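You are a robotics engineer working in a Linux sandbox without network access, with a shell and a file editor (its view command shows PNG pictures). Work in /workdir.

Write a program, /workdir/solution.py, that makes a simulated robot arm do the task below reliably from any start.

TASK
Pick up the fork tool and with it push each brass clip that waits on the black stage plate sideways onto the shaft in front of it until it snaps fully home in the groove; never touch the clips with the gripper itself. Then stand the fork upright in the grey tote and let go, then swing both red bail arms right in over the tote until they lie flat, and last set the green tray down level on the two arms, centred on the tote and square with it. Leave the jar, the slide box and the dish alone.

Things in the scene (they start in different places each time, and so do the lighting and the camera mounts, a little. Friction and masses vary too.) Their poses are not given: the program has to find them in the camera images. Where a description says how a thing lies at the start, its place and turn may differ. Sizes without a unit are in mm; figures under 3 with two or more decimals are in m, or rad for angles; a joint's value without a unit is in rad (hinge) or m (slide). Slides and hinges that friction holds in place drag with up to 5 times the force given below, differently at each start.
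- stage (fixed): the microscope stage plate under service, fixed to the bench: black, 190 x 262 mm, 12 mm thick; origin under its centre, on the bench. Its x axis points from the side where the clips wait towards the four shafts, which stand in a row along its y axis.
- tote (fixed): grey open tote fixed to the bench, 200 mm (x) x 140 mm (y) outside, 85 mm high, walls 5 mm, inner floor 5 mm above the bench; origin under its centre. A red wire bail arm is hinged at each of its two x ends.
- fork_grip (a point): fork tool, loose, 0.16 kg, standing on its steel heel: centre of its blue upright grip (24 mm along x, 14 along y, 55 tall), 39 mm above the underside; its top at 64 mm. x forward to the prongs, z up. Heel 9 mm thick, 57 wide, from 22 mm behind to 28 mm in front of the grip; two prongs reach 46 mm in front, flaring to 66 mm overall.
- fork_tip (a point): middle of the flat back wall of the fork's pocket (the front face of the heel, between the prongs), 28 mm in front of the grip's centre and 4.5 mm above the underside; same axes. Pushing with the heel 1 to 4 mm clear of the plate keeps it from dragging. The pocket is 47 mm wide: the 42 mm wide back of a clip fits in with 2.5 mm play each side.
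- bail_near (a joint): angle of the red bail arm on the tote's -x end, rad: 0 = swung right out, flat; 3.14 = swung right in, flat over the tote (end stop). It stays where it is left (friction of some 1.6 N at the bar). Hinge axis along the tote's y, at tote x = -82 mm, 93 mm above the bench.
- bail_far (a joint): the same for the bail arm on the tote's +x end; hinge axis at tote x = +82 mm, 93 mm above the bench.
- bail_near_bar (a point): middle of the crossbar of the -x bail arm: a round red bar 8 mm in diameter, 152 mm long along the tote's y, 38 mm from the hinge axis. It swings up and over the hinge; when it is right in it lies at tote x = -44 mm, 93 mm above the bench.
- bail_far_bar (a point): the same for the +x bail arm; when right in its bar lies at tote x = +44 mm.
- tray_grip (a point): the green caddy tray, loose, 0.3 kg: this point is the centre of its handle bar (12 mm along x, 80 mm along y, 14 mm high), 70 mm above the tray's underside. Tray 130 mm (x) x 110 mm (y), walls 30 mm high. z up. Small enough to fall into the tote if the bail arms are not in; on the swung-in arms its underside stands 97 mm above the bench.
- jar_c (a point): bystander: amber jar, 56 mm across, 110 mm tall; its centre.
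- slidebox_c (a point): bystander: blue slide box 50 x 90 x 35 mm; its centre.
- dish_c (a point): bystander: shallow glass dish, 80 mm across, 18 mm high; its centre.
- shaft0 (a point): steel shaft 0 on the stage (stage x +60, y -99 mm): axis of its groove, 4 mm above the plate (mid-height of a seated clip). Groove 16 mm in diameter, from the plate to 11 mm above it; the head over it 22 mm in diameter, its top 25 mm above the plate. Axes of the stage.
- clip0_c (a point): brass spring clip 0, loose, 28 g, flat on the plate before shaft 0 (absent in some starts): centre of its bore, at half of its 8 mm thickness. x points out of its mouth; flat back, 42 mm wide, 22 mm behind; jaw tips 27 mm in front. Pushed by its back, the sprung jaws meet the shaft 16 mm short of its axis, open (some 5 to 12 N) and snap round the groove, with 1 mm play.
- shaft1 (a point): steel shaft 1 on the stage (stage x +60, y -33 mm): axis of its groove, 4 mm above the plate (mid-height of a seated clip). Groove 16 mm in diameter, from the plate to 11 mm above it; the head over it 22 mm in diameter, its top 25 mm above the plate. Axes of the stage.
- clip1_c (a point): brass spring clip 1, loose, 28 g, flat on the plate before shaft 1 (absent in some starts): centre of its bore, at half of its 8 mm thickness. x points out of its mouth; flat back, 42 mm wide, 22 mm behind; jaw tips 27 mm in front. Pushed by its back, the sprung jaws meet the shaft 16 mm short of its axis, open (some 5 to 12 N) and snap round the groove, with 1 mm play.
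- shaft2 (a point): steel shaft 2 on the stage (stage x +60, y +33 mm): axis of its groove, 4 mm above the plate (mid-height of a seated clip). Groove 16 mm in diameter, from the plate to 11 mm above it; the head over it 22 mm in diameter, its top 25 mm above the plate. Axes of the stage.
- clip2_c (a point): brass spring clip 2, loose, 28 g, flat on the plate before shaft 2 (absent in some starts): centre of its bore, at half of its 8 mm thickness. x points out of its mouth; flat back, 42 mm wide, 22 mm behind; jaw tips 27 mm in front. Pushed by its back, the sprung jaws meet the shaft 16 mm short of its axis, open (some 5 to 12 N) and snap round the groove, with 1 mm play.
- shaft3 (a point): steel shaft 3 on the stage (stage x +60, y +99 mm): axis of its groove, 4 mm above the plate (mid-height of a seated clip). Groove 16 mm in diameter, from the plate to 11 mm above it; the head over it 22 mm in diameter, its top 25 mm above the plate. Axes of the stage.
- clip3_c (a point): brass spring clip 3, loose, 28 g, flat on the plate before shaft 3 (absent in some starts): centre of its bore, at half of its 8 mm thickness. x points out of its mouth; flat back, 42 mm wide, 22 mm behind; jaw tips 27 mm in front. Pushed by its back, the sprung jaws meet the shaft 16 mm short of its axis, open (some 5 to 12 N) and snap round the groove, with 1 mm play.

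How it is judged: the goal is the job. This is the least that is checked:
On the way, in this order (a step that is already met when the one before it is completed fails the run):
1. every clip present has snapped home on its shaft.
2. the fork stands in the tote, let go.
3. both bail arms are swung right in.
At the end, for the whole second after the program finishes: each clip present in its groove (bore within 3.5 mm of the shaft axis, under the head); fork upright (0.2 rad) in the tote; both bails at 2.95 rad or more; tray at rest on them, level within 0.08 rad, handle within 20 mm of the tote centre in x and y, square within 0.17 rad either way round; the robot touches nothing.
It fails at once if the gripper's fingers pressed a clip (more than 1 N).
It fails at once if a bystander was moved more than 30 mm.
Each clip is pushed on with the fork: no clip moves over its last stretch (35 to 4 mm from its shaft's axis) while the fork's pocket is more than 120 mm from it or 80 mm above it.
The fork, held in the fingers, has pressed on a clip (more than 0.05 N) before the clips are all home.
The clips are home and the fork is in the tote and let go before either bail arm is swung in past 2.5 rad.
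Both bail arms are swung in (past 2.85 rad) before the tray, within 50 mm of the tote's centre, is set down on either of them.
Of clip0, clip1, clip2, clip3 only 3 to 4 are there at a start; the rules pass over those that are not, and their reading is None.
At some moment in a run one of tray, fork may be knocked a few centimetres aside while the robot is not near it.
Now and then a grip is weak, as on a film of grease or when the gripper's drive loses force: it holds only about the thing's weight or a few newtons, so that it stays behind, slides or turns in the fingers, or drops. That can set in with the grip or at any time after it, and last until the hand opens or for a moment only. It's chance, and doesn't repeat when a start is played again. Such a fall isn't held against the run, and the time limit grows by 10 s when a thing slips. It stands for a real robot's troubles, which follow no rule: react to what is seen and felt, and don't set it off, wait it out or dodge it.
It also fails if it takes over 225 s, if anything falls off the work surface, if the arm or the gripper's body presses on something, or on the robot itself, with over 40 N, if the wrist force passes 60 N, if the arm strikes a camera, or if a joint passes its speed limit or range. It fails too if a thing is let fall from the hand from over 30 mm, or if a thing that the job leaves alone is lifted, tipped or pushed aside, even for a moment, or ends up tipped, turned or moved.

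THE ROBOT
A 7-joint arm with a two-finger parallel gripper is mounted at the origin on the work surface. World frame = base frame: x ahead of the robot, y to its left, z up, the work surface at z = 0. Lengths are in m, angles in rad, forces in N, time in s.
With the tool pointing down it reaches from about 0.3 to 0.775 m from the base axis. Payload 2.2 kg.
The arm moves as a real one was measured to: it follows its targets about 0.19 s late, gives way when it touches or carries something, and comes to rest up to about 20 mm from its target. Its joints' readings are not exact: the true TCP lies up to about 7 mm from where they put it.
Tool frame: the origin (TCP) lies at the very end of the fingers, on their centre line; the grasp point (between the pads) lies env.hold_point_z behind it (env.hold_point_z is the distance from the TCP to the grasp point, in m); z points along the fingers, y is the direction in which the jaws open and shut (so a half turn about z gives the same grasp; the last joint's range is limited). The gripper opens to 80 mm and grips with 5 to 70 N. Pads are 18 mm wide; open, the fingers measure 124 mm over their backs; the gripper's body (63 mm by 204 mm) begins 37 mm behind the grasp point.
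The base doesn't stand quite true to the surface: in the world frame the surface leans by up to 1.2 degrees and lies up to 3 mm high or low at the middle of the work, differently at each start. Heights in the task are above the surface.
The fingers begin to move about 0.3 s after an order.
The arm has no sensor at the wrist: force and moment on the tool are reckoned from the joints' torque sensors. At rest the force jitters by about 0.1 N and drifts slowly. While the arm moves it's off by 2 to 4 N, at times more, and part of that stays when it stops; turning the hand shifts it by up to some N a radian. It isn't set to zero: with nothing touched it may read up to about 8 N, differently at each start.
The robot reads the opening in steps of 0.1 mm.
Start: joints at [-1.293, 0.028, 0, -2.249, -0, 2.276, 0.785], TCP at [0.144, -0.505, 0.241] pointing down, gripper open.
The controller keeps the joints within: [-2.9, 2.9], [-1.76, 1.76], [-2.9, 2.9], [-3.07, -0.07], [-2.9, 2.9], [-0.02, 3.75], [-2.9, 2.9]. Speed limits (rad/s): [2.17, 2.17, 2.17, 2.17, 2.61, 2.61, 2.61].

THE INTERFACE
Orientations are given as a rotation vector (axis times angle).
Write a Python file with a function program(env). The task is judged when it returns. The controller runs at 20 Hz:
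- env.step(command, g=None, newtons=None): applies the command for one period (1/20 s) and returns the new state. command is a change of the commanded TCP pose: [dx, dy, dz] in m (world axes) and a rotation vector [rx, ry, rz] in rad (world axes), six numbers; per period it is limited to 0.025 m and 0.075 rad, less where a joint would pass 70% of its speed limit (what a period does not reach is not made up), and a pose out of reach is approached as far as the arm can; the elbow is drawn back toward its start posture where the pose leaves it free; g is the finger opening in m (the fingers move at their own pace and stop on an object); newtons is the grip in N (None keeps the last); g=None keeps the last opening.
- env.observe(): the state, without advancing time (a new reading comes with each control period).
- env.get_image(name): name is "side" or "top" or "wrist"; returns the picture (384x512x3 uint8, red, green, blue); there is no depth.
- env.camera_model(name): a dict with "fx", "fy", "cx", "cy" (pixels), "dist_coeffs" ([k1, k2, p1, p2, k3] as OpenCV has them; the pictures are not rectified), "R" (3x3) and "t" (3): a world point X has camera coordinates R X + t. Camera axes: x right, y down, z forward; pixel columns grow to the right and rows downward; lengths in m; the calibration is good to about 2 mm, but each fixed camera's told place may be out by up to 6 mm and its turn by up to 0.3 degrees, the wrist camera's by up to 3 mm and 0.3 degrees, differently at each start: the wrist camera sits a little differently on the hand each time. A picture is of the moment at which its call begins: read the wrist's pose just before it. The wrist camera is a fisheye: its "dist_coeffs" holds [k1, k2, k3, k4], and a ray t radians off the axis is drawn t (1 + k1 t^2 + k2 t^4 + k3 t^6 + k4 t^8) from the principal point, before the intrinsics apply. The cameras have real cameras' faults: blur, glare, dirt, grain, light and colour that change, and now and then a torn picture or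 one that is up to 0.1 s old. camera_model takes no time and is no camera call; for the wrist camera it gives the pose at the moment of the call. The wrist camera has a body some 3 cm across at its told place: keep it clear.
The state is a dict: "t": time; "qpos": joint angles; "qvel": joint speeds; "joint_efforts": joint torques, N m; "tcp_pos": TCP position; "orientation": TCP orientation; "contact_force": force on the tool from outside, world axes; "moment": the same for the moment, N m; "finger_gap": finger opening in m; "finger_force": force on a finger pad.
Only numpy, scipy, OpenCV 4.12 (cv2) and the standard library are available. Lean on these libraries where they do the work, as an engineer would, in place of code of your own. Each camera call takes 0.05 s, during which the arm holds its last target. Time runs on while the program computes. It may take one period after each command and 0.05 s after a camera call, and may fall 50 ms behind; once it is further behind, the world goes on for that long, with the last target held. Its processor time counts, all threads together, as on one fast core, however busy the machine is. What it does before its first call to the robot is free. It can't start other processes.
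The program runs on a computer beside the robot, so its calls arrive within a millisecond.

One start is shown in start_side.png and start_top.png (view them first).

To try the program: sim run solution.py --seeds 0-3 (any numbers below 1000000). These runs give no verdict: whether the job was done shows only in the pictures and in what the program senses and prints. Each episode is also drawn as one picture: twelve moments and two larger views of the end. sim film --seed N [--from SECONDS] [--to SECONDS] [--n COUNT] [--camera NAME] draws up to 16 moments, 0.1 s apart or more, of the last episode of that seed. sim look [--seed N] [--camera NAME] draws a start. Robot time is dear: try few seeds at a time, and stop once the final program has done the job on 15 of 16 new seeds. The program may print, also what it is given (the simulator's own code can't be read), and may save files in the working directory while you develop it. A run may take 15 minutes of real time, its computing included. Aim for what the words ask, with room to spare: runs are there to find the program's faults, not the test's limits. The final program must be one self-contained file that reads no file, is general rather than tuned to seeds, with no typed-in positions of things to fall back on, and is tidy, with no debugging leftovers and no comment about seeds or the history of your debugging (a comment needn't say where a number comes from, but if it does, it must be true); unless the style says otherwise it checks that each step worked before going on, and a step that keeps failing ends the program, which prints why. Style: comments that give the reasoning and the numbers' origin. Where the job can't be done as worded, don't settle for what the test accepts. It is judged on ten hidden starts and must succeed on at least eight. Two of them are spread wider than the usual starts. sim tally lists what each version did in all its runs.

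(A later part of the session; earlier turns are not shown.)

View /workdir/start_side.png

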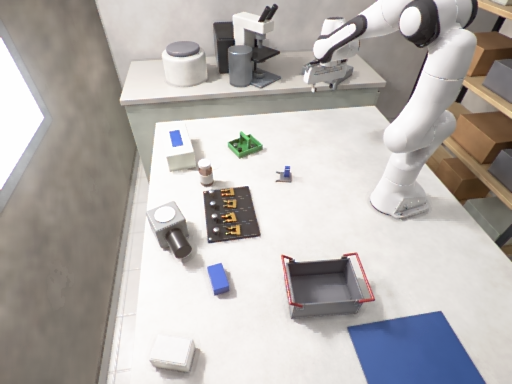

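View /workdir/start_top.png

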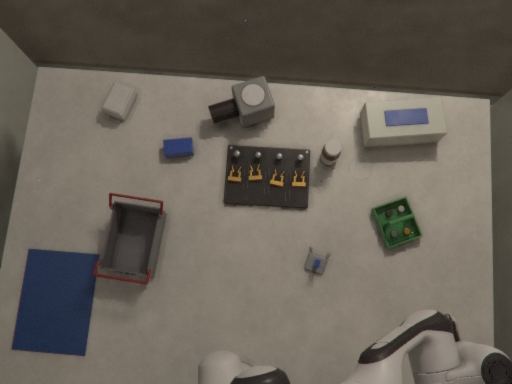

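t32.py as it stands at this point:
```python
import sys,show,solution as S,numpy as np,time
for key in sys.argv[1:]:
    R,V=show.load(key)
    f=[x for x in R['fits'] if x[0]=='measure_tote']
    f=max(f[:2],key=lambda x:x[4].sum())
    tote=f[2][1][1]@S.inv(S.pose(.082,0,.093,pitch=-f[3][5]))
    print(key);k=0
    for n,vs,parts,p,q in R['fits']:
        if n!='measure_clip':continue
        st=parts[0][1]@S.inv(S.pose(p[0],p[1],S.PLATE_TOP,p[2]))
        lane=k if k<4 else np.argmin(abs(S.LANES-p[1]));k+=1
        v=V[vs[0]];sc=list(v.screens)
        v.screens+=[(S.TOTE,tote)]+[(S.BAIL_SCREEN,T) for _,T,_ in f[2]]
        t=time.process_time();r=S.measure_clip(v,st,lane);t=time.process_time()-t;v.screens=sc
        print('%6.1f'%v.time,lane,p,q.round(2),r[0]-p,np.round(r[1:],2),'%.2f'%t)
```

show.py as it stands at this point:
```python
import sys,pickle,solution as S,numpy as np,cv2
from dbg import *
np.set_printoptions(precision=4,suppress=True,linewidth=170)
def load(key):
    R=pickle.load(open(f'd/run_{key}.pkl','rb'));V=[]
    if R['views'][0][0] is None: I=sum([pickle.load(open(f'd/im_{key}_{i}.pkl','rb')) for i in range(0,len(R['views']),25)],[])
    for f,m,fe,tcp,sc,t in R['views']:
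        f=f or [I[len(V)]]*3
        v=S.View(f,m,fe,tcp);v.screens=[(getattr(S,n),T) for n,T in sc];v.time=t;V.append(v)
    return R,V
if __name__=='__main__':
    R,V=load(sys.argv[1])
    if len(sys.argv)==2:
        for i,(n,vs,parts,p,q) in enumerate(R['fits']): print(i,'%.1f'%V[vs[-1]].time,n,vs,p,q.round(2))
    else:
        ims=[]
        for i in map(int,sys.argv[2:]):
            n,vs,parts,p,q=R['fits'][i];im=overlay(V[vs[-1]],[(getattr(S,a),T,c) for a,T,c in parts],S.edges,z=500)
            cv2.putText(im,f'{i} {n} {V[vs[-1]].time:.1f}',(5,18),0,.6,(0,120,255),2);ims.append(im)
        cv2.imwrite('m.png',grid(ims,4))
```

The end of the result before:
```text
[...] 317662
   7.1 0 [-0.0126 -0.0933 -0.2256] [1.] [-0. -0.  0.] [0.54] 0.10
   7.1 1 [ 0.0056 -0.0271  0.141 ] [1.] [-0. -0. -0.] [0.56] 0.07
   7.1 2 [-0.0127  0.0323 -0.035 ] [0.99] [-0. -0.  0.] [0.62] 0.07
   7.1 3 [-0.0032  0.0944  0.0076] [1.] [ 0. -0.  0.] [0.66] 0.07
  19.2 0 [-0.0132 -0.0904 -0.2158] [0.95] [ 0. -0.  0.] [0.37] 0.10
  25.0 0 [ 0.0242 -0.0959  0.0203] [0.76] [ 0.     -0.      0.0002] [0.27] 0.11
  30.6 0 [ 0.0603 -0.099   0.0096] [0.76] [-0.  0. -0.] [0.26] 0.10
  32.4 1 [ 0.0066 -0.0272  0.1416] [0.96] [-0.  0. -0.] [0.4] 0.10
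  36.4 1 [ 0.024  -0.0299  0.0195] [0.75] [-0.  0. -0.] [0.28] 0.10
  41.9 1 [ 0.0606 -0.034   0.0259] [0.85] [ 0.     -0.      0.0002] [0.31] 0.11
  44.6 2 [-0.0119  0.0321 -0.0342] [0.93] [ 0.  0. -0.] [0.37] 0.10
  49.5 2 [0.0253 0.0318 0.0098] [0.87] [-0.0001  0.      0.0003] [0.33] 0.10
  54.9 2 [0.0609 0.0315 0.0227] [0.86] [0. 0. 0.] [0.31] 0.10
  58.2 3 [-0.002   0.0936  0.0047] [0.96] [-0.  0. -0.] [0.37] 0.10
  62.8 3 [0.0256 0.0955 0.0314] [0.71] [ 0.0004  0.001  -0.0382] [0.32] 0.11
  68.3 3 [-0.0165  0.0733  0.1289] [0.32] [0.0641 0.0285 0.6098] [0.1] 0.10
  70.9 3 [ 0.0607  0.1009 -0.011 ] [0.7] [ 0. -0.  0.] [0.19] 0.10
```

```bash
cd /workdir && python3 t32.py 390536 144357 53796 719056 2>&1 | awk '{print $1,$2,$(NF-1)}' | tr '\n' ';'; echo; for k in 377160 3578 769386; do python3 show.py $k | grep -E "held_fork|tray|tote" | awk '{printf "%s | ", $0} END{print ""}' | sed 's/measure_//g; s/  */ /g'; done
```

```text
Traceback (most call;File "/workdir/t32.py", in;R,V=show.load(key)      R,V=show.load(key);~~~~~~~~~^^^^^          ~~~~~~~~~^^^^^;File "/workdir/show.py", in;R=pickle.load(open(f'd/run_{key}.pkl','rb'));V=[]      R=pickle.load(open(f'd/run_{key}.pkl','rb'));V=[];_pickle.UnpicklingError: pickle was;
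1 5.3 tote [2] [ 0.0064 -0.0018 0.0009 -0.0324 0.0334 0.557 ] [1. 1.] | 2 5.3 tote [2] [ 0.0068 -0.0018 0.0003 -0.0324 0.0688 0.5918] [1. 1.] | 16 13.9 held_fork [6] [ 0.0011 0.0003 -0.0026] [0.94] | 17 15.0 held_fork [7] [-0.0002 0.0001 0.0002] [0.91] | 18 17.1 held_fork [8] [ 0.0004 -0.0001 -0.0007] [0.91] | 21 23.6 held_fork [9] [-0.0002 0.0001 0.0002] [0.88] | 23 29.1 held_fork [10] [-0.0001 0. 0.0001] [0.91] | 25 30.8 held_fork [11] [-0.0002 0.0001 0.0002] [0.85] | 28 35.0 held_fork [12] [ 0.0003 -0.0002 -0.0009] [0.85] | 30 40.5 held_fork [13] [-0.0001 0.0001 0.0002] [0.85] | 32 43.7 held_fork [14] [ 0.0003 -0.0001 -0.0005] [0.85] | 35 49.2 held_fork [15] [ 0.0002 -0.0001 -0.0008] [0.91] | 37 54.5 held_fork [16] [ 0.0003 -0.0002 -0.0008] [0.85] | 39 57.9 held_fork [17] [ 0.0002 -0.0001 -0.0008] [0.85] | 42 62.7 held_fork [18] [ 0.0004 -0.0002 -0.0009] [0.85] | 44 68.1 held_fork [19] [ 0.0006 -0.0002 -0.001 ] [0.85] | 46 72.9 held_fork [20] [ 0.0005 -0.0002 -0.0009] [0.97] | 51 81.5 tote [22] [-0.0002 -0.0005 0.0003 -0.0004 0.0239 0.4843] [1. 1.] | 52 83.2 tote [23] [0.0005 0.0031 0.0011 0.0026 3.1416 0.5356] [0.95 1. ] | 53 92.3 tote [24] [ 0.0004 -0.0033 -0.0024 -0.0036 3.1689 3.1416] [0.96 0.98] | 54 101.8 tote [25] [-0.0007 0.0003 -0.0006 0.0004 3.1793 3.0977] [1. 1.] | 55 105.6 tray [27] [-0.0005 0.001 -0.003 -0.0635 -0.0025 0.0001] [1.] | 56 105.6 tray [27] [ 0.011 -0.0094 -0.0002 -0.0652 0.0057 0.0012] [0.48] | 57 107.0 tray [27, 28] [ 0.0011 0.0006 -0.0026 0.0023 -0.0038 0.007 ] [0.9] | 58 111.6 tray [29] [-0.0006 0.0028 0.0032 -0.0002 -0.0113 -0.0072] [0.98] | 59 117.0 tray [30] [-0.0003 0.0028 0.0036 -0.0011 -0.0152 -0.0025] [0.99] | 60 119.6 tray [31] [-0.0005 0.0032 0.0034 0.0015 -0.0102 0.0026] [1.] | 61 123.8 tray [32] [ 0.0039 -0.0066 -0.0029 -0.0561 -0.0019 0.0028] [0.58] | 62 123.8 tray [32] [ 0.0046 0.0043 -0.0003 -0.0514 0.0086 -0.0215] [0.64] | 63 123.8 tray [32] [ 0.0038 0.001 0.0044 -0.0527 -0.0175 -0.0014] [1.] | 64 123.8 tray [32] [-0.0032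 0.0118 -0.0131 -0.0594 -0.0098 -0.0292] [0.55] | 
1 5.3 tote [2] [ 0.0054 -0.0038 0.0059 -0.0188 0.1044 0.4627] [1. 1.] | 2 5.3 tote [2] [ 0.0057 -0.0039 0.0053 -0.0189 0.1425 0.5023] [1. 1.] | 16 14.7 held_fork [6] [-0.0013 0.0003 -0.0007] [1.] | 17 15.8 held_fork [7] [ 0.0004 -0.0001 -0.0004] [1.] | 18 17.9 held_fork [8] [ 0.0027 -0.0003 -0.0025] [0.97] | 21 24.5 held_fork [9] [ 0.0032 -0.0004 -0.0027] [1.] | 23 30.1 held_fork [10] [ 0.0028 -0.0003 -0.0025] [1.] | 25 31.9 held_fork [11] [ 0.004 -0.0004 -0.0044] [0.85] | 28 36.8 held_fork [12] [ 0.0041 -0.0003 -0.0045] [0.85] | 30 42.4 held_fork [13] [ 0.0028 -0.0003 -0.0026] [0.97] | 32 44.5 held_fork [14] [ 0.0035 -0.0003 -0.0038] [0.85] | 35 49.4 held_fork [15] [ 0.0046 -0.0004 -0.0049] [0.85] | 37 54.9 held_fork [16] [ 0.0041 -0.0004 -0.0045] [0.85] | 39 60.1 held_fork [17] [-0.0008 0. -0.0004] [0.62] | 44 68.8 tote [19] [-0.0014 0.0001 0.0004 0.0012 0.0525 0.5103] [0.99 1. ] | 45 70.5 tote [20] [-0.0007 0.0022 0.001 0.0017 3.1416 0.5322] [0.94 1. ] | 46 80.5 tote [21] [ 0.0013 -0.0026 -0.0021 -0.0035 3.1087 3.1416] [0.96 0.98] | 47 90.3 tote [22] [-0.0013 0.0003 0.0008 0.001 3.1775 3.0975] [1. 1.] | 48 95.0 tray [24] [ 0.0008 -0.0007 -0.0075 -0.0018 -0.0026 0.0012] [1.] | 49 95.0 tray [24] [ 0.0187 -0.0008 0.0267 -0.0016 0.0111 -0.0026] [0.62] | 50 96.7 tray [24, 25] [ 0.0014 0.0005 -0.0028 0.003 -0.0064 0.0073] [0.97] | 51 100.0 tray [26] [-0.0006 0.0023 0.0024 -0.0003 -0.0097 -0.0031] [1.] | 52 104.7 tray [27] [-0.0004 0.0023 0.0029 0.0001 -0.0127 0.0003] [1.] | 53 106.4 tray [28] [-0.0008 0.0027 0.0029 -0.0002 -0.0113 0.01 ] [0.99] | 54 110.6 tray [29] [-0.0041 -0.007 0.0006 0.0735 -0.0116 -0.0115] [0.54] | 55 110.6 tray [29] [ 0.0032 -0.0057 -0.0008 0.0716 0.0183 -0.002 ] [0.65] | 56 110.6 tray [29] [-0.0015 -0.0004 0.0044 0.0794 -0.0272 0.0046] [1.] | 57 110.6 tray [29] [-0.0051 -0.013 -0.0093 0.0854 -0.0183 0.0078] [0.58] | 
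1 5.3 tote [2] [ 0.0008 -0.0057 0.0044 0.0066 0.3523 0.3561] [1. 1.] | 2 5.3 tote [2] [ 0.0008 -0.0057 0.004 0.0066 0.385 0.3855] [1. 1.] | 16 14.0 held_fork [6] [ 0.0019 0.0007 -0.0026] [0.97] | 17 15.0 held_fork [7] [ 0.0004 -0.0001 -0.001 ] [1.] | 18 17.1 held_fork [8] [-0.0011 -0.0002 0.0056] [1.] | 21 23.0 held_fork [9] [-0.0013 0.0001 0.006 ] [0.97] | 23 28.6 held_fork [10] [-0.001 -0.0002 0.0057] [1.] | 25 32.0 held_fork [11] [-0.0011 -0.0002 0.0052] [1.] | 28 36.6 held_fork [12] [-0.0008 -0.0004 0.0045] [1.] | 30 42.3 held_fork [13] [-0.0011 -0.0001 0.0055] [1.] | 32 45.0 held_fork [14] [-0.0012 -0.0003 0.0052] [0.94] | 35 49.2 held_fork [15] [-0.0015 -0.0002 0.0053] [1.] | 37 54.7 held_fork [16] [-0.0013 -0.0002 0.0057] [0.91] | 39 59.3 held_fork [17] [-0.0005 -0.0004 0.0043] [1.] | 44 67.8 tote [19] [-0.0005 0.0001 -0.0002 0.0013 0.3592 0.3338] [1. 0.97] | 45 69.5 tote [20] [-0. 0.0038 0.0016 0.0022 3.1416 0.3378] [0.99 0.98] | 46 78.2 tote [21] [ 0.0011 -0.004 -0.0004 -0.0024 3.151 3.1416] [0.96 1. ] | 47 87.8 tote [22] [-0.0014 0.0001 -0.0001 -0.0015 3.1896 3.1267] [1. 1.] | 48 92.4 tray [24] [ 0.0103 0.0007 -0.0012 0.0248 0.0126 -0.0252] [0.45] | 49 92.4 tray [24] [-0.0078 0.0005 -0.0057 0.0214 -0.0015 0.0013] [1.] | 50 95.0 tray [24, 25] [ 0.0004 0.0006 -0.0039 0.0029 -0.0028 0.0094] [0.93] | 51 98.3 tray [26] [-0.0007 0.0034 0.0034 0.0035 -0.0104 -0.0021] [1.] | 52 103.4 tray [27] [-0.0003 -0.0021 0.0039 0.005 -0.0199 0.0124] [0.82] | 53 105.3 tray [28] [-0.0006 -0.002 0.0038 0.0043 -0.0107 0.0119] [0.82] | 54 109.5 tray [29] [0.0048 0.0009 0.001 0.0342 0.0061 0.0136] [0.55] | 55 109.5 tray [29] [-0.0097 0.0047 0.0018 0.0356 -0.0154 0.0178] [0.53] | 56 109.5 tray [29] [ 0.0072 -0. 0.0042 0.0441 -0.0148 -0.0047] [0.95] | 57 109.5 tray [29] [-0.0001 0.0147 -0.0313 0.036 -0.0128 0.0139] [0.74] |
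```

```bash
cd /workdir && cat > t33.py <<'E'
from show import *
ims=[]
for key,idx in (('3578',[16,17,18,25,35,39]),('769386',[16,17,18,25,35,39]),('317662',[16,17,18,25,35,49])):
    R,V=load(key)
    for i in idx:
        n,vs,parts,p,q=R['fits'][i]
        if i==16:
            P=np.vstack([S.edges(V[vs[-1]],getattr(S,a),T,c)[1] for a,T,c in parts]);c=(P.min(0)+P.max(0))/2;box=(c[0]-30,c[1]-36,60,72)
        im=overlay(V[vs[-1]],[(getattr(S,a),T,c) for a,T,c in parts],S.edges,box=box,z=5.5)
        cv2.putText(im,f'{key} {V[vs[-1]].time:.1f} {(p*1e3).round(1)}',(5,18),0,.5,(0,120,255),2);ims.append(im)
cv2.imwrite('m.png',grid(ims,6))
E
python3 t33.py
```

View /workdir/m.png

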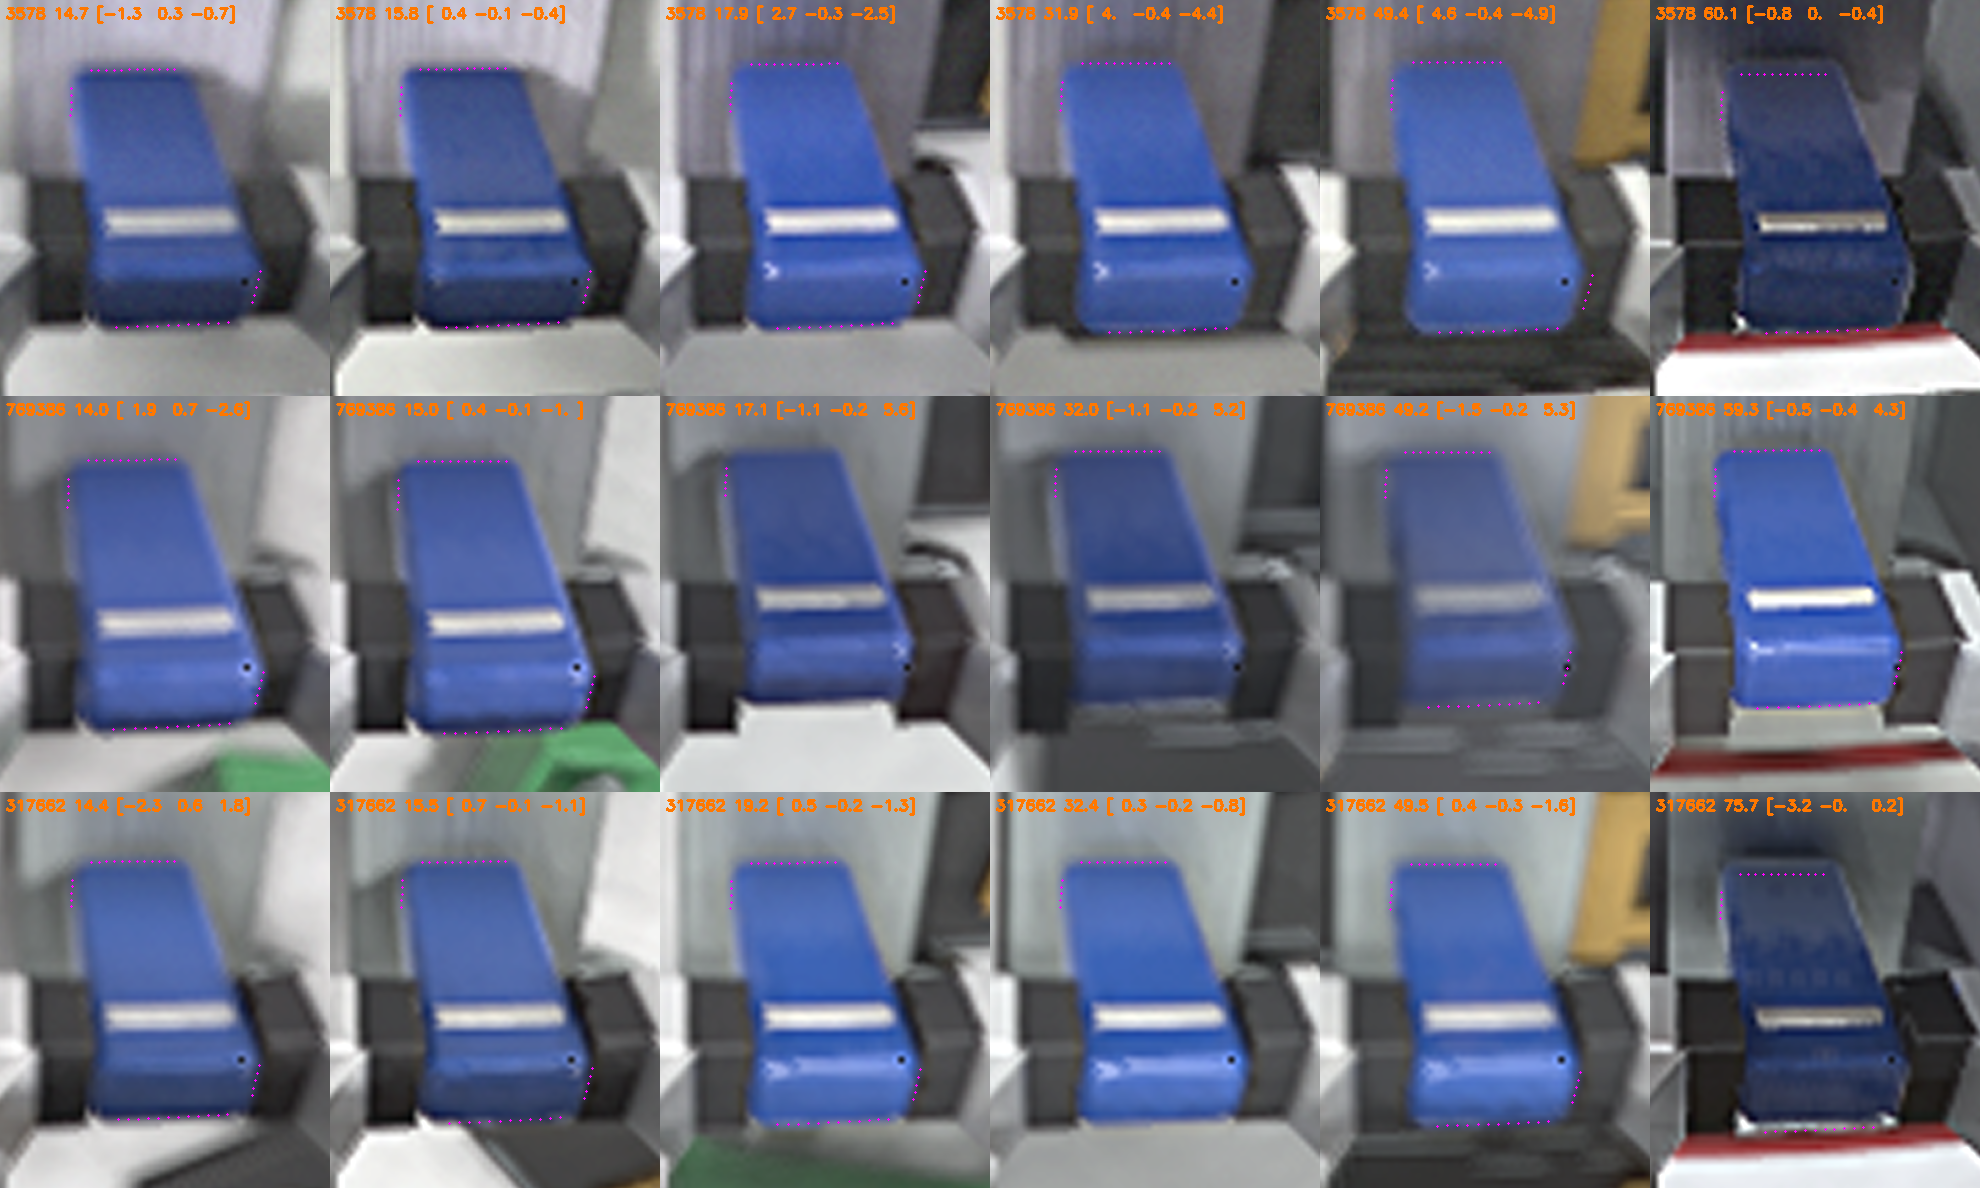

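```bash
cd /workdir && cat > t34.py <<'E'
from show import *
for key in sys.argv[1:]:
    R,V=load(key)
    f=[x for x in R['fits'] if x[0]=='measure_tote'][-1]
    tote=f[2][1][1]@S.inv(S.pose(.082,0,.093,pitch=-f[3][5]))
    ft=[x for x in R['fits'] if x[0]=='measure_tray']
    t0=V[ft[-5][1][-1]].time
    print(key,'final',(S.inv(tote)@max(ft[-4:],key=lambda x:x[4][0])[2][0][1])[:3,3]*1e3)
    for s,ref,cmd,I in [l for l in R['log'] if t0-.6<l[0]['t']<t0+3.2][::3]:
        print('%.2f'%s['t'],(S.apply(S.inv(tote),s['tcp_pos'])*1e3).round(1),(S.apply(S.inv(tote),ref[:3,3])*1e3).round(1),np.round(s['contact_force'],1),(I[:3]*1e3).round(1),round(s['finger_gap']*1e3,1))
E
python3 t34.py 317662 769386
```

```text
317662 final [ 4.9304  0.8688 96.9163]
120.75 [ -0.6  -2.8 172.1] [ -1.2  -5.9 173.4] [ 6.2  1.9 -3.9] [-26.6   5.5  13.7] 11.4
120.90 [  0.6   0.1 172. ] [  0.2  -2.6 173.3] [ 4.1  0.7 -3.3] [-26.7   5.1  14. ] 11.4
121.05 [  1.7  -1.4 172.5] [  0.2  -2.6 173.3] [ 4.7  0.1 -3.6] [-26.9   4.7  14.2] 11.4
121.20 [  1.   -0.3 172.3] [  0.2  -2.6 173.3] [ 4.9 -0.1 -3.2] [-27.2   4.4  14.4] 11.4
121.50 [  2.4  -2.6 172.3] [  0.2  -2.6 173.3] [ 4.9  0.7 -2.9] [-27.5   4.   14.6] 11.4
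121.65 [  2.1  -2.5 171.4] [  0.4  -2.7 170.5] [ 4.9  0.5 -2.6] [-27.9   4.1  14.5] 11.4
121.80 [  1.5  -0.8 167.5] [  0.6  -3.  166.9] [ 4.9  1.5 -2.7] [-28.2   3.8  14.1] 11.4
121.95 [  2.5  -2.4 166.3] [  0.6  -3.  166.2] [ 5.2  0.7 -2. ] [-28.5   3.5  14. ] 11.4
122.10 [  2.2  -2.5 165.1] [  0.6  -3.  164.5] [ 4.3  0.9 -1.7] [-29.    3.4  13.8] 11.4
122.25 [  1.5  -1.3 161. ] [  0.6  -3.  161.6] [ 4.8  1.5 -0.6] [-29.3   3.3  13.5] 11.4
122.40 [  1.9  -2.4 157.6] [  0.6  -3.  158.7] [ 4.9  0.8 -1.5] [-29.5   2.9  13.5] 11.4
122.55 [  2.   -2.8 156.1] [  0.6  -3.  155.8] [ 5.6  1.5 -1.4] [-29.9   2.9  13.4] 11.4
122.70 [  1.2  -1.7 153. ] [  0.6  -3.  152.9] [3.8 1.2 3.7] [-30.    2.8  13.2] 11.4
122.85 [  1.9  -1.7 152.8] [  0.6  -3.  150. ] [4.2 1.3 3.4] [-30.    2.5  12.8] 11.4
123.00 [  2.1  -1.5 152.9] [  1.9  -1.7 152.8] [ 2.8 -0.2  5.5] [-28.3   3.7  14. ] 11.4
123.15 [  3.1  -0.7 153.9] [  1.9  -1.7 152.8] [ 5.9  0.6 -1.5] [-28.3   3.7  14. ] 11.4
123.30 [  4.   -0.1 154.2] [  1.9  -1.7 152.8] [5.  0.3 0.3] [-28.3   3.7  14. ] 17.7
123.45 [  4.2  -0.4 154.5] [  1.9  -1.7 152.8] [5.2 0.4 0.2] [-28.3   3.7  14. ] 32.1
123.60 [  4.   -0.1 154.4] [  1.9  -1.7 152.8] [5.2 0.5 0.3] [-28.3   3.7  14. ] 46.9
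123.75 [  4.   -0.2 154.4] [  1.9  -1.7 152.8] [5.  0.6 0.6] [-28.3   3.7  14. ] 49.8
123.90 [  4.1  -0.4 154.3] [  1.9  -1.7 152.8] [4.8 0.2 0.6] [-28.4   3.6  13.9] 49.9
124.05 [  4.4  -0.2 159.7] [  1.8  -1.7 160.6] [ 4.1  1.2 -2.3] [-28.9   3.4  14.2] 50.1
124.20 [  6.7   1.  182.5] [  1.4  -1.9 180. ] [5.6 0.4 0.5] [-29.3   3.   14.6] 50.1
124.35 [  2.9  -1.3 204.9] [  1.   -2.1 203.4] [4.  0.1 2. ] [-29.8   2.6  15.1] 50.1
769386 final [ 5.9418  4.353  96.0826]
104.72 [-21.6 -22.6 173.2] [-22.8 -23.  173.6] [-5.9 -3.3 -3.4] [-11.8   4.7  10.6] 11.4
104.87 [ -7.3  -4.6 171.5] [ -8.   -6.9 173.3] [-3.7 -3.6 -4.6] [-11.4   5.1  10.7] 11.4
105.02 [  1.3   3.5 170.8] [ -0.5   1.2 173.1] [-4.1 -2.4 -3.1] [-11.    5.2  11.2] 11.4
105.17 [  2.2   3.9 172. ] [  0.3   2.1 173.1] [-5.1 -3.1 -3. ] [-11.4   4.8  11.6] 11.4
105.52 [  2.3   3.5 171.9] [  0.3   2.1 173.1] [-4.7 -3.1 -3.9] [-11.8   4.4  11.8] 11.4
105.67 [  2.4   2.9 170.8] [  0.4   2.  170.4] [-4.4 -2.3 -3.6] [-12.3   4.1  11.8] 11.4
105.82 [  2.9   3.1 166.4] [  0.6   2.  166.7] [-3.8 -3.  -3.5] [-12.7   3.9  11.4] 11.4
105.97 [  2.6   3.3 165.4] [  0.6   2.  166. ] [-3.3 -2.9 -2.5] [-13.2   3.6  11.5] 11.4
106.12 [  2.8   2.6 164.4] [  0.6   2.  164.3] [-3.5 -2.8 -2. ] [-13.6   3.3  11.4] 11.4
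106.27 [  2.5   2.2 160.4] [  0.6   2.  161.4] [-3.5 -2.5 -2.7] [-14.    3.2  11.2] 11.4
106.42 [  2.5   2.9 156.9] [  0.6   2.  158.5] [-4.  -2.6 -2.4] [-14.5   3.1  11.3] 11.4
106.57 [  2.    2.3 155.5] [  0.6   2.  155.6] [-4.2 -3.7 -1.4] [-14.8   2.9  11.3] 11.4
106.72 [  2.3   2.4 152.7] [  0.6   2.  152.7] [-5.8 -3.8  2.8] [-15.1   2.9  11.1] 11.4
106.87 [  2.9   2.7 152.6] [  0.6   2.  149.8] [-5.9 -3.9  3. ] [-15.6   2.7  10.8] 11.4
107.02 [  3.3   2.9 152.4] [  2.9   2.7 152.4] [-7.1 -5.   3.4] [-12.9   3.8  11.4] 11.4
107.17 [  5.    3.9 153.8] [  2.9   2.7 152.4] [-3.1 -2.8 -3.3] [-12.9   3.8  11.4] 11.4
107.32 [  5.7   4.  153. ] [  2.9   2.7 152.4] [-4.4 -3.5 -0.6] [-12.9   3.8  11.4] 17.7
107.47 [  5.    3.4 153.2] [  2.9   2.7 152.4] [-4.2 -3.4 -0.2] [-12.9   3.8  11.4] 32.1
107.62 [  4.9   3.9 153.4] [  2.9   2.7 152.4] [-4.  -3.3 -0.7] [-12.9   3.8  11.4] 46.8
107.77 [  5.    3.5 153.3] [  2.9   2.7 152.4] [-4.  -3.1 -0.5] [-12.9   3.8  11.4] 49.8
107.92 [  5.    3.5 153.2] [  2.9   2.7 152.4] [-4.3 -2.9 -0.8] [-13.    3.7  11.3] 49.9
108.07 [  6.3   4.  158.6] [  2.9   2.7 160.2] [-5.3 -3.  -3. ] [-13.5   3.5  11.7] 50.1
108.22 [  9.2   4.4 181. ] [  2.9   2.7 179.7] [-3.1 -3.2 -0.9] [-13.9   3.2  12.1] 50.1
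108.37 [  5.6   3.4 203.6] [  2.9   2.7 203.2] [-4.6 -3.9 -0.3] [-14.4   2.9  12.6] 50.1
```

```bash
cd /workdir && cat > t35.py <<'E'
from show import *
for key in sys.argv[1:]:
    R,V=load(key);print(key)
    for s,ref,cmd,I in R['log'][::100]:
        T=np.eye(4);T[:3,:3]=S.Rotation.from_rotvec(s['orientation']).as_matrix();T[:3,3]=s['tcp_pos']
        print('%6.1f'%s['t'],np.round(s['tcp_pos'],2),'I',(I*1e3).round(0),'cmd-tcp',(S.difference(cmd,T)*1e3).round(0),np.round(s['qpos'],2)[[0,2,4,6]])
E
python3 t35.py 317662 769386 3578
```

```text
317662
   0.6 [ 0.14 -0.5   0.24] I [ 0. -0.  0. -0. -0.  0.] cmd-tcp [  5.  14.   1. -23.  -4.  66.] [-1.29  0.    0.    0.79]
   5.8 [0.57 0.12 0.21] I [ 7.  6.  2. -0. -1. 30.] cmd-tcp [ 30. -44. -11.  13. -12.  -5.] [ 0.04  0.17 -0.06 -0.49]
  11.5 [ 0.43 -0.07  0.08] I [ 1.  2. -1. -3. -9. 24.] cmd-tcp [  7.   2. -16. -19. -16. -14.] [-0.22  0.06 -0.01 -1.91]
  16.9 [ 0.49 -0.07  0.08] I [  4.   3.   5.  -5. -15. -17.] cmd-tcp [  23.   -1.    0.   -6.    6. -183.] [-0.09 -0.06  0.02 -1.37]
  22.2 [ 0.53 -0.08  0.06] I [  3.   0.   7.  -7.  -7. -14.] cmd-tcp [ 13.  -2.   3. -10.   4. -15.] [-0.09 -0.05  0.02 -0.89]
  27.4 [ 0.63 -0.1   0.06] I [ 5. -0.  6. -9. -9.  2.] cmd-tcp [  9.   1.   4. -13.   9. -13.] [-0.13 -0.02  0.   -0.91]
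  32.8 [ 0.55 -0.02  0.07] I [ -7.   1.   9. -10.  -3.  -2.] cmd-tcp [ -2.   0.   8. -13.  -7. -12.] [-0.04 -0.   -0.02 -0.79]
  38.1 [ 0.62 -0.03  0.06] I [-3. -1.  7. -8. -7. -1.] cmd-tcp [ 4. -2.  6. -1.  6. 11.] [-0.04 -0.   -0.02 -0.79]
  43.2 [0.55 0.03 0.1 ] I [-14.   1.  10.  -2.  -0.  -4.] cmd-tcp [-26.  14.  12.  -9. -26. -15.] [ 0.04  0.01 -0.02 -0.7 ]
  48.5 [0.58 0.04 0.06] I [-10.  -1.   9. -10.  -6.  -2.] cmd-tcp [-3. -2.  5. -4.  9. 11.] [ 0.07  0.   -0.02 -0.67]
  53.6 [0.62 0.04 0.07] I [-13.   1.  11.  -5.  -3.  -2.] cmd-tcp [-22.   3.  14.  -5. -11. -15.] [ 0.06  0.   -0.01 -0.69]
  59.2 [0.56 0.1  0.06] I [-19.   1.  10. -14.  -6.  -7.] cmd-tcp [-12.   3.   3. -16. -19. -14.] [ 0.17  0.01 -0.01 -0.56]
  64.5 [0.63 0.11 0.06] I [-16.   0.  10.  -2.  -4.  -4.] cmd-tcp [-9.  1.  8.  7.  9.  5.] [ 0.17  0.   -0.01 -0.57]
  69.9 [0.54 0.08 0.1 ] I [-28.  -0.  13.  -8.   1. -13.] cmd-tcp [-29.  -4.  17.   1. -30.   3.] [ 0.15 -0.   -0.01 -0.59]
  75.2 [0.51 0.24 0.15] I [-28.   6.  12.   2.  -0. -36.] cmd-tcp [-19.  23.   8. -14.  13. -18.] [ 0.42  0.01 -0.    1.33]
  80.4 [0.43 0.25 0.16] I [-30.   1.  10.   5.   2. -24.] cmd-tcp [-49.  -2.   3.  26. -15. -32.] [ 0.5   0.03 -0.01  1.42]
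  85.9 [0.42 0.26 0.14] I [-30.  -0.   8.  10.   6. -10.] cmd-tcp [-40.  -3.  11.   6. -14. -30.] [ 0.46  0.1  -0.01 -0.12]
  91.0 [0.42 0.26 0.12] I [-30.   0.   8.   6.   3. -19.] cmd-tcp [ -7.   2.  14.  35. -21. -15.] [ 0.53  0.02 -0.01 -0.13]
  96.0 [0.58 0.25 0.16] I [-29.  -1.   9.  13.  11. -19.] cmd-tcp [19. -2. -0. 14. 34. -8.] [ 0.42 -0.01  0.   -0.28]
 101.2 [0.63 0.24 0.12] I [-30.   0.   9.  21.  14. -16.] cmd-tcp [-64.   2.  10.  -3.  34. -29.] [ 0.37 -0.01  0.01 -0.33]
 106.2 [0.54 0.16 0.2 ] I [-30.  -3.  11.   8.  12. -17.] cmd-tcp [-28.  -1.   4.  20.   0. -14.] [ 0.32 -0.03  0.   -0.4 ]
 111.7 [ 0.55 -0.22  0.11] I [-30.  -3.   8.   6.   9. -24.] cmd-tcp [-34.   1.  11.   2.  -7. -17.] [-0.28 -0.09  0.04 -0.83]
 117.0 [ 0.43 -0.15  0.1 ] I [-30.  -1.  12.   4.   5. -15.] cmd-tcp [-38.  39.  16.  -8. -15.   7.] [-0.35  0.01 -0.02 -0.82]
 122.3 [0.53 0.25 0.16] I [-29.   3.  13.   7.   2. -21.] cmd-tcp [-31.  -1.   9.  25.  -5.  -8.] [ 0.33  0.11 -0.06 -0.21]
769386
   0.8 [ 0.14 -0.5   0.24] I [-0.  0. -0.  0.  0.  0.] cmd-tcp [  5.  12.   1. -23.  -4.  66.] [-1.29  0.   -0.    0.79]
   6.0 [0.55 0.03 0.2 ] I [ 6.  6.  2. -1. -3. 31.] cmd-tcp [ 20. -48.  -9.   9. -11. -17.] [-0.09  0.14 -0.03 -0.71]
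  11.6 [ 0.35 -0.24  0.03] I [ 1. -0. -2. -4. -8. -8.] cmd-tcp [-0.  1.  7.  3. -3. -0.] [-0.57 -0.02  0.03 -1.23]
  16.9 [ 0.49 -0.17  0.07] I [  4.   1.   5. -14.  -6.   1.] cmd-tcp [  3.   0.   5. -14.   6. -14.] [-0.4   0.05 -0.04 -1.07]
  22.1 [ 0.53 -0.17  0.06] I [  4.   1.   6.  -9.  -8. -12.] cmd-tcp [ 10.  -0.   2.  -4.   8. -26.] [-0.34  0.02 -0.02 -1.05]
  27.4 [ 0.56 -0.17  0.07] I [ 0.  1.  8. -4. -7. -8.] cmd-tcp [ -6.   0.  10.   3. -13.   8.] [-0.31  0.01 -0.02 -1.04]
  32.7 [ 0.49 -0.04  0.07] I [ -4.   1.   7. -11.  -8.  -1.] cmd-tcp [  4.  -1.  -2. -12. -18.  15.] [-0.12  0.03 -0.03 -0.82]
  38.1 [ 0.56 -0.04  0.06] I [-1.  2.  7. -5. -8. -7.] cmd-tcp [  4.   2.   3.  -4.  13. -14.] [-0.09  0.02 -0.02 -0.82]
  43.3 [ 0.55 -0.02  0.1 ] I [-9.  2.  9. -0. -2. -4.] cmd-tcp [-40.  27.  21.  -3. -24.  -8.] [-0.06  0.02 -0.01 -0.8 ]
  48.6 [0.54 0.02 0.06] I [ -6.   1.   8. -10.  -7.  -0.] cmd-tcp [ -1.   3.   4. -10.  14. -22.] [ 0.03  0.01 -0.01 -0.71]
  53.8 [0.57 0.02 0.07] I [-10.   3.   9.  -5.  -4.  -1.] cmd-tcp [-16.   4.  12.   2.  -4.   5.] [ 0.03  0.01 -0.01 -0.7 ]
  59.0 [0.5  0.18 0.15] I [-15.   7.   9.  -1.  -4. -21.] cmd-tcp [-11.   7.  10.  -3. -15.  16.] [ 0.3   0.04 -0.01  1.14]
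  64.3 [0.42 0.16 0.16] I [-17.   2.   7.   6.   0.  -7.] cmd-tcp [-22.   3.   6.  24. -27. -11.] [ 0.34  0.02 -0.    1.14]
  70.3 [0.4  0.17 0.12] I [-20.   1.   3.  11.   1.   8.] cmd-tcp [-16.   3. -11.   3.  -4.  -8.] [ 0.32  0.08  0.   -0.4 ]
  75.3 [0.47 0.17 0.09] I [-19.   1.   3.   9.  -1.   6.] cmd-tcp [-18.   1.   2.  10.  22.  14.] [ 0.34  0.   -0.01 -0.44]
  80.5 [0.64 0.17 0.1 ] I [-18.   1.   5.  21.   5.   4.] cmd-tcp [-21.  -0.  10.  23.   6.   8.] [ 0.27 -0.01  0.01 -0.54]
  85.5 [0.56 0.17 0.09] I [-18.   1.   5.  21.   4.   4.] cmd-tcp [-18.   1.   3.   6. -10. -11.] [ 0.28  0.01  0.01 -0.51]
  91.0 [ 0.37 -0.52  0.18] I [-24.  -9.   5.  13.  -6.   5.] cmd-tcp [-15.  -1.  10.  16.   4.   3.] [-0.71 -0.26  0.15 -1.83]
  96.3 [ 0.35 -0.44  0.05] I [-19.  -2.   4.   3.  -1.  -1.] cmd-tcp [-17.  -2.  10.   7.  -7.  18.] [-0.86 -0.04  0.06 -1.29]
 101.4 [0.37 0.   0.13] I [-16.   3.  10.   4.  -4.   7.] cmd-tcp [-17.  -0.  52.   6. -24.  15.] [-0.3   0.34  0.1  -0.85]
 106.8 [0.52 0.17 0.16] I [-15.   3.  11.   5.  -6.  -1.] cmd-tcp [-20.   1.   1.  19.  -1.  14.] [ 0.17  0.15 -0.06 -0.43]
3578
   0.7 [ 0.14 -0.5   0.24] I [-0.  0. -0.  0.  0.  0.] cmd-tcp [  4.  15.   1. -23.  -4.  66.] [-1.29  0.   -0.    0.79]
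   5.8 [0.52 0.24 0.21] I [ 6.  6.  2.  0. -2. 33.] cmd-tcp [  4. -39.  -1.  14. -12.  -6.] [ 0.23  0.2  -0.06 -0.39]
  11.5 [ 0.43 -0.02  0.1 ] I [ -1.   4.  -1. -10.  -2. -17.] cmd-tcp [  3.   3. -19.  -9.  -0.  14.] [-0.07  0.01 -0.01 -0.  ]
  16.8 [ 0.47 -0.08  0.07] I [ 1. -1.  3. -5. -4.  7.] cmd-tcp [ 27. -28.   0.   0.  11. 178.] [-0.18  0.01 -0.02 -0.49]
  22.0 [ 0.53 -0.16  0.05] I [ 0.  0.  6. -4. -6. 10.] cmd-tcp [ 8. -1.  0.  1. 13. -7.] [-0.32  0.03 -0.03 -1.02]
  27.2 [ 0.62 -0.16  0.05] I [  3.   1.   5.  -7. -10. -11.] cmd-tcp [ 14.   1.   2.  -9. -13. -20.] [-0.27  0.02 -0.02 -1.01]
  32.5 [ 0.52 -0.09  0.06] I [-8.  3.  8.  1. -6. -6.] cmd-tcp [ -0.   2.  -0.  -3. -19.  -9.] [-0.18  0.02 -0.01 -0.91]
  37.7 [ 0.59 -0.1   0.05] I [-5. -0.  7. -1. -8. -2.] cmd-tcp [ 1. -1.  3.  6.  9.  8.] [-0.17  0.01 -0.01 -0.91]
  42.9 [ 0.6  -0.1   0.06] I [-13.  -0.   9.   2.  -1.  -0.] cmd-tcp [-20.   0.  12.   6.  -6.  11.] [-0.17  0.01 -0.01 -0.91]
  48.2 [0.57 0.04 0.06] I [-11.   1.   8.  -6.  -7.   5.] cmd-tcp [-6. -1.  3. -1. 13. 16.] [ 0.05  0.02 -0.01 -0.68]
  53.4 [0.61 0.03 0.07] I [-14.   1.  10.  -0.  -4.   3.] cmd-tcp [-27.   4.  10.  -1.   6.  -8.] [ 0.04  0.01 -0.01 -0.71]
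  58.7 [0.46 0.28 0.15] I [-24.  10.  10.  -0.  -0. -29.] cmd-tcp [-15.  51.   6. -15.   8.   0.] [0.51 0.03 0.01 1.29]
  63.9 [0.46 0.37 0.09] I [-20.   5.   8.  -4.  -4.  -8.] cmd-tcp [-32.  -5.  48.   2.  12.   5.] [ 0.64  0.03 -0.01  1.42]
  69.6 [0.46 0.29 0.18] I [-23.  -2.   8.  11.   3.  23.] cmd-tcp [-73.  13.  -3.  11. -15.  -9.] [ 0.51  0.05 -0.01 -0.29]
  74.9 [0.36 0.35 0.11] I [-26.   1.   7.  11.  -2.  -7.] cmd-tcp [ -1.   5.  24.  32. -16.  -2.] [ 0.71  0.05 -0.   -0.08]
  79.9 [0.54 0.36 0.16] I [-26.   1.   8.  14.   7.  -6.] cmd-tcp [17.  4.  1. 10. 29.  5.] [ 0.6  -0.01  0.02 -0.26]
  85.0 [0.58 0.36 0.13] I [-27.   0.   8.  20.  10.  -4.] cmd-tcp [-56.  -4.   5.  -7.  24. -17.] [ 0.55 -0.    0.02 -0.3 ]
  90.0 [0.5  0.27 0.2 ] I [-29.  -3.  11.   6.   5.  -3.] cmd-tcp [-28.  -9.  13.  15. -21.  16.] [ 0.52 -0.03  0.01 -0.35]
  95.7 [ 0.44 -0.4   0.12] I [-28.  -8.   9.   5.   1.  -5.] cmd-tcp [-39.  13.   0.  -5.   1. -25.] [-0.61 -0.14  0.09 -1.56]
 101.0 [ 0.41 -0.35  0.09] I [-28.  -4.  12.   1.  -1.  -5.] cmd-tcp [-34.  41.  30. -21. -23.  -7.] [-0.69 -0.01  0.01 -1.47]
 106.1 [0.48 0.35 0.18] I [-24.   4.  15.   7. -12.  -7.] cmd-tcp [-30.  -7.  21.  -5.  -8.  -3.] [ 0.45  0.19 -0.06 -0.16]
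```

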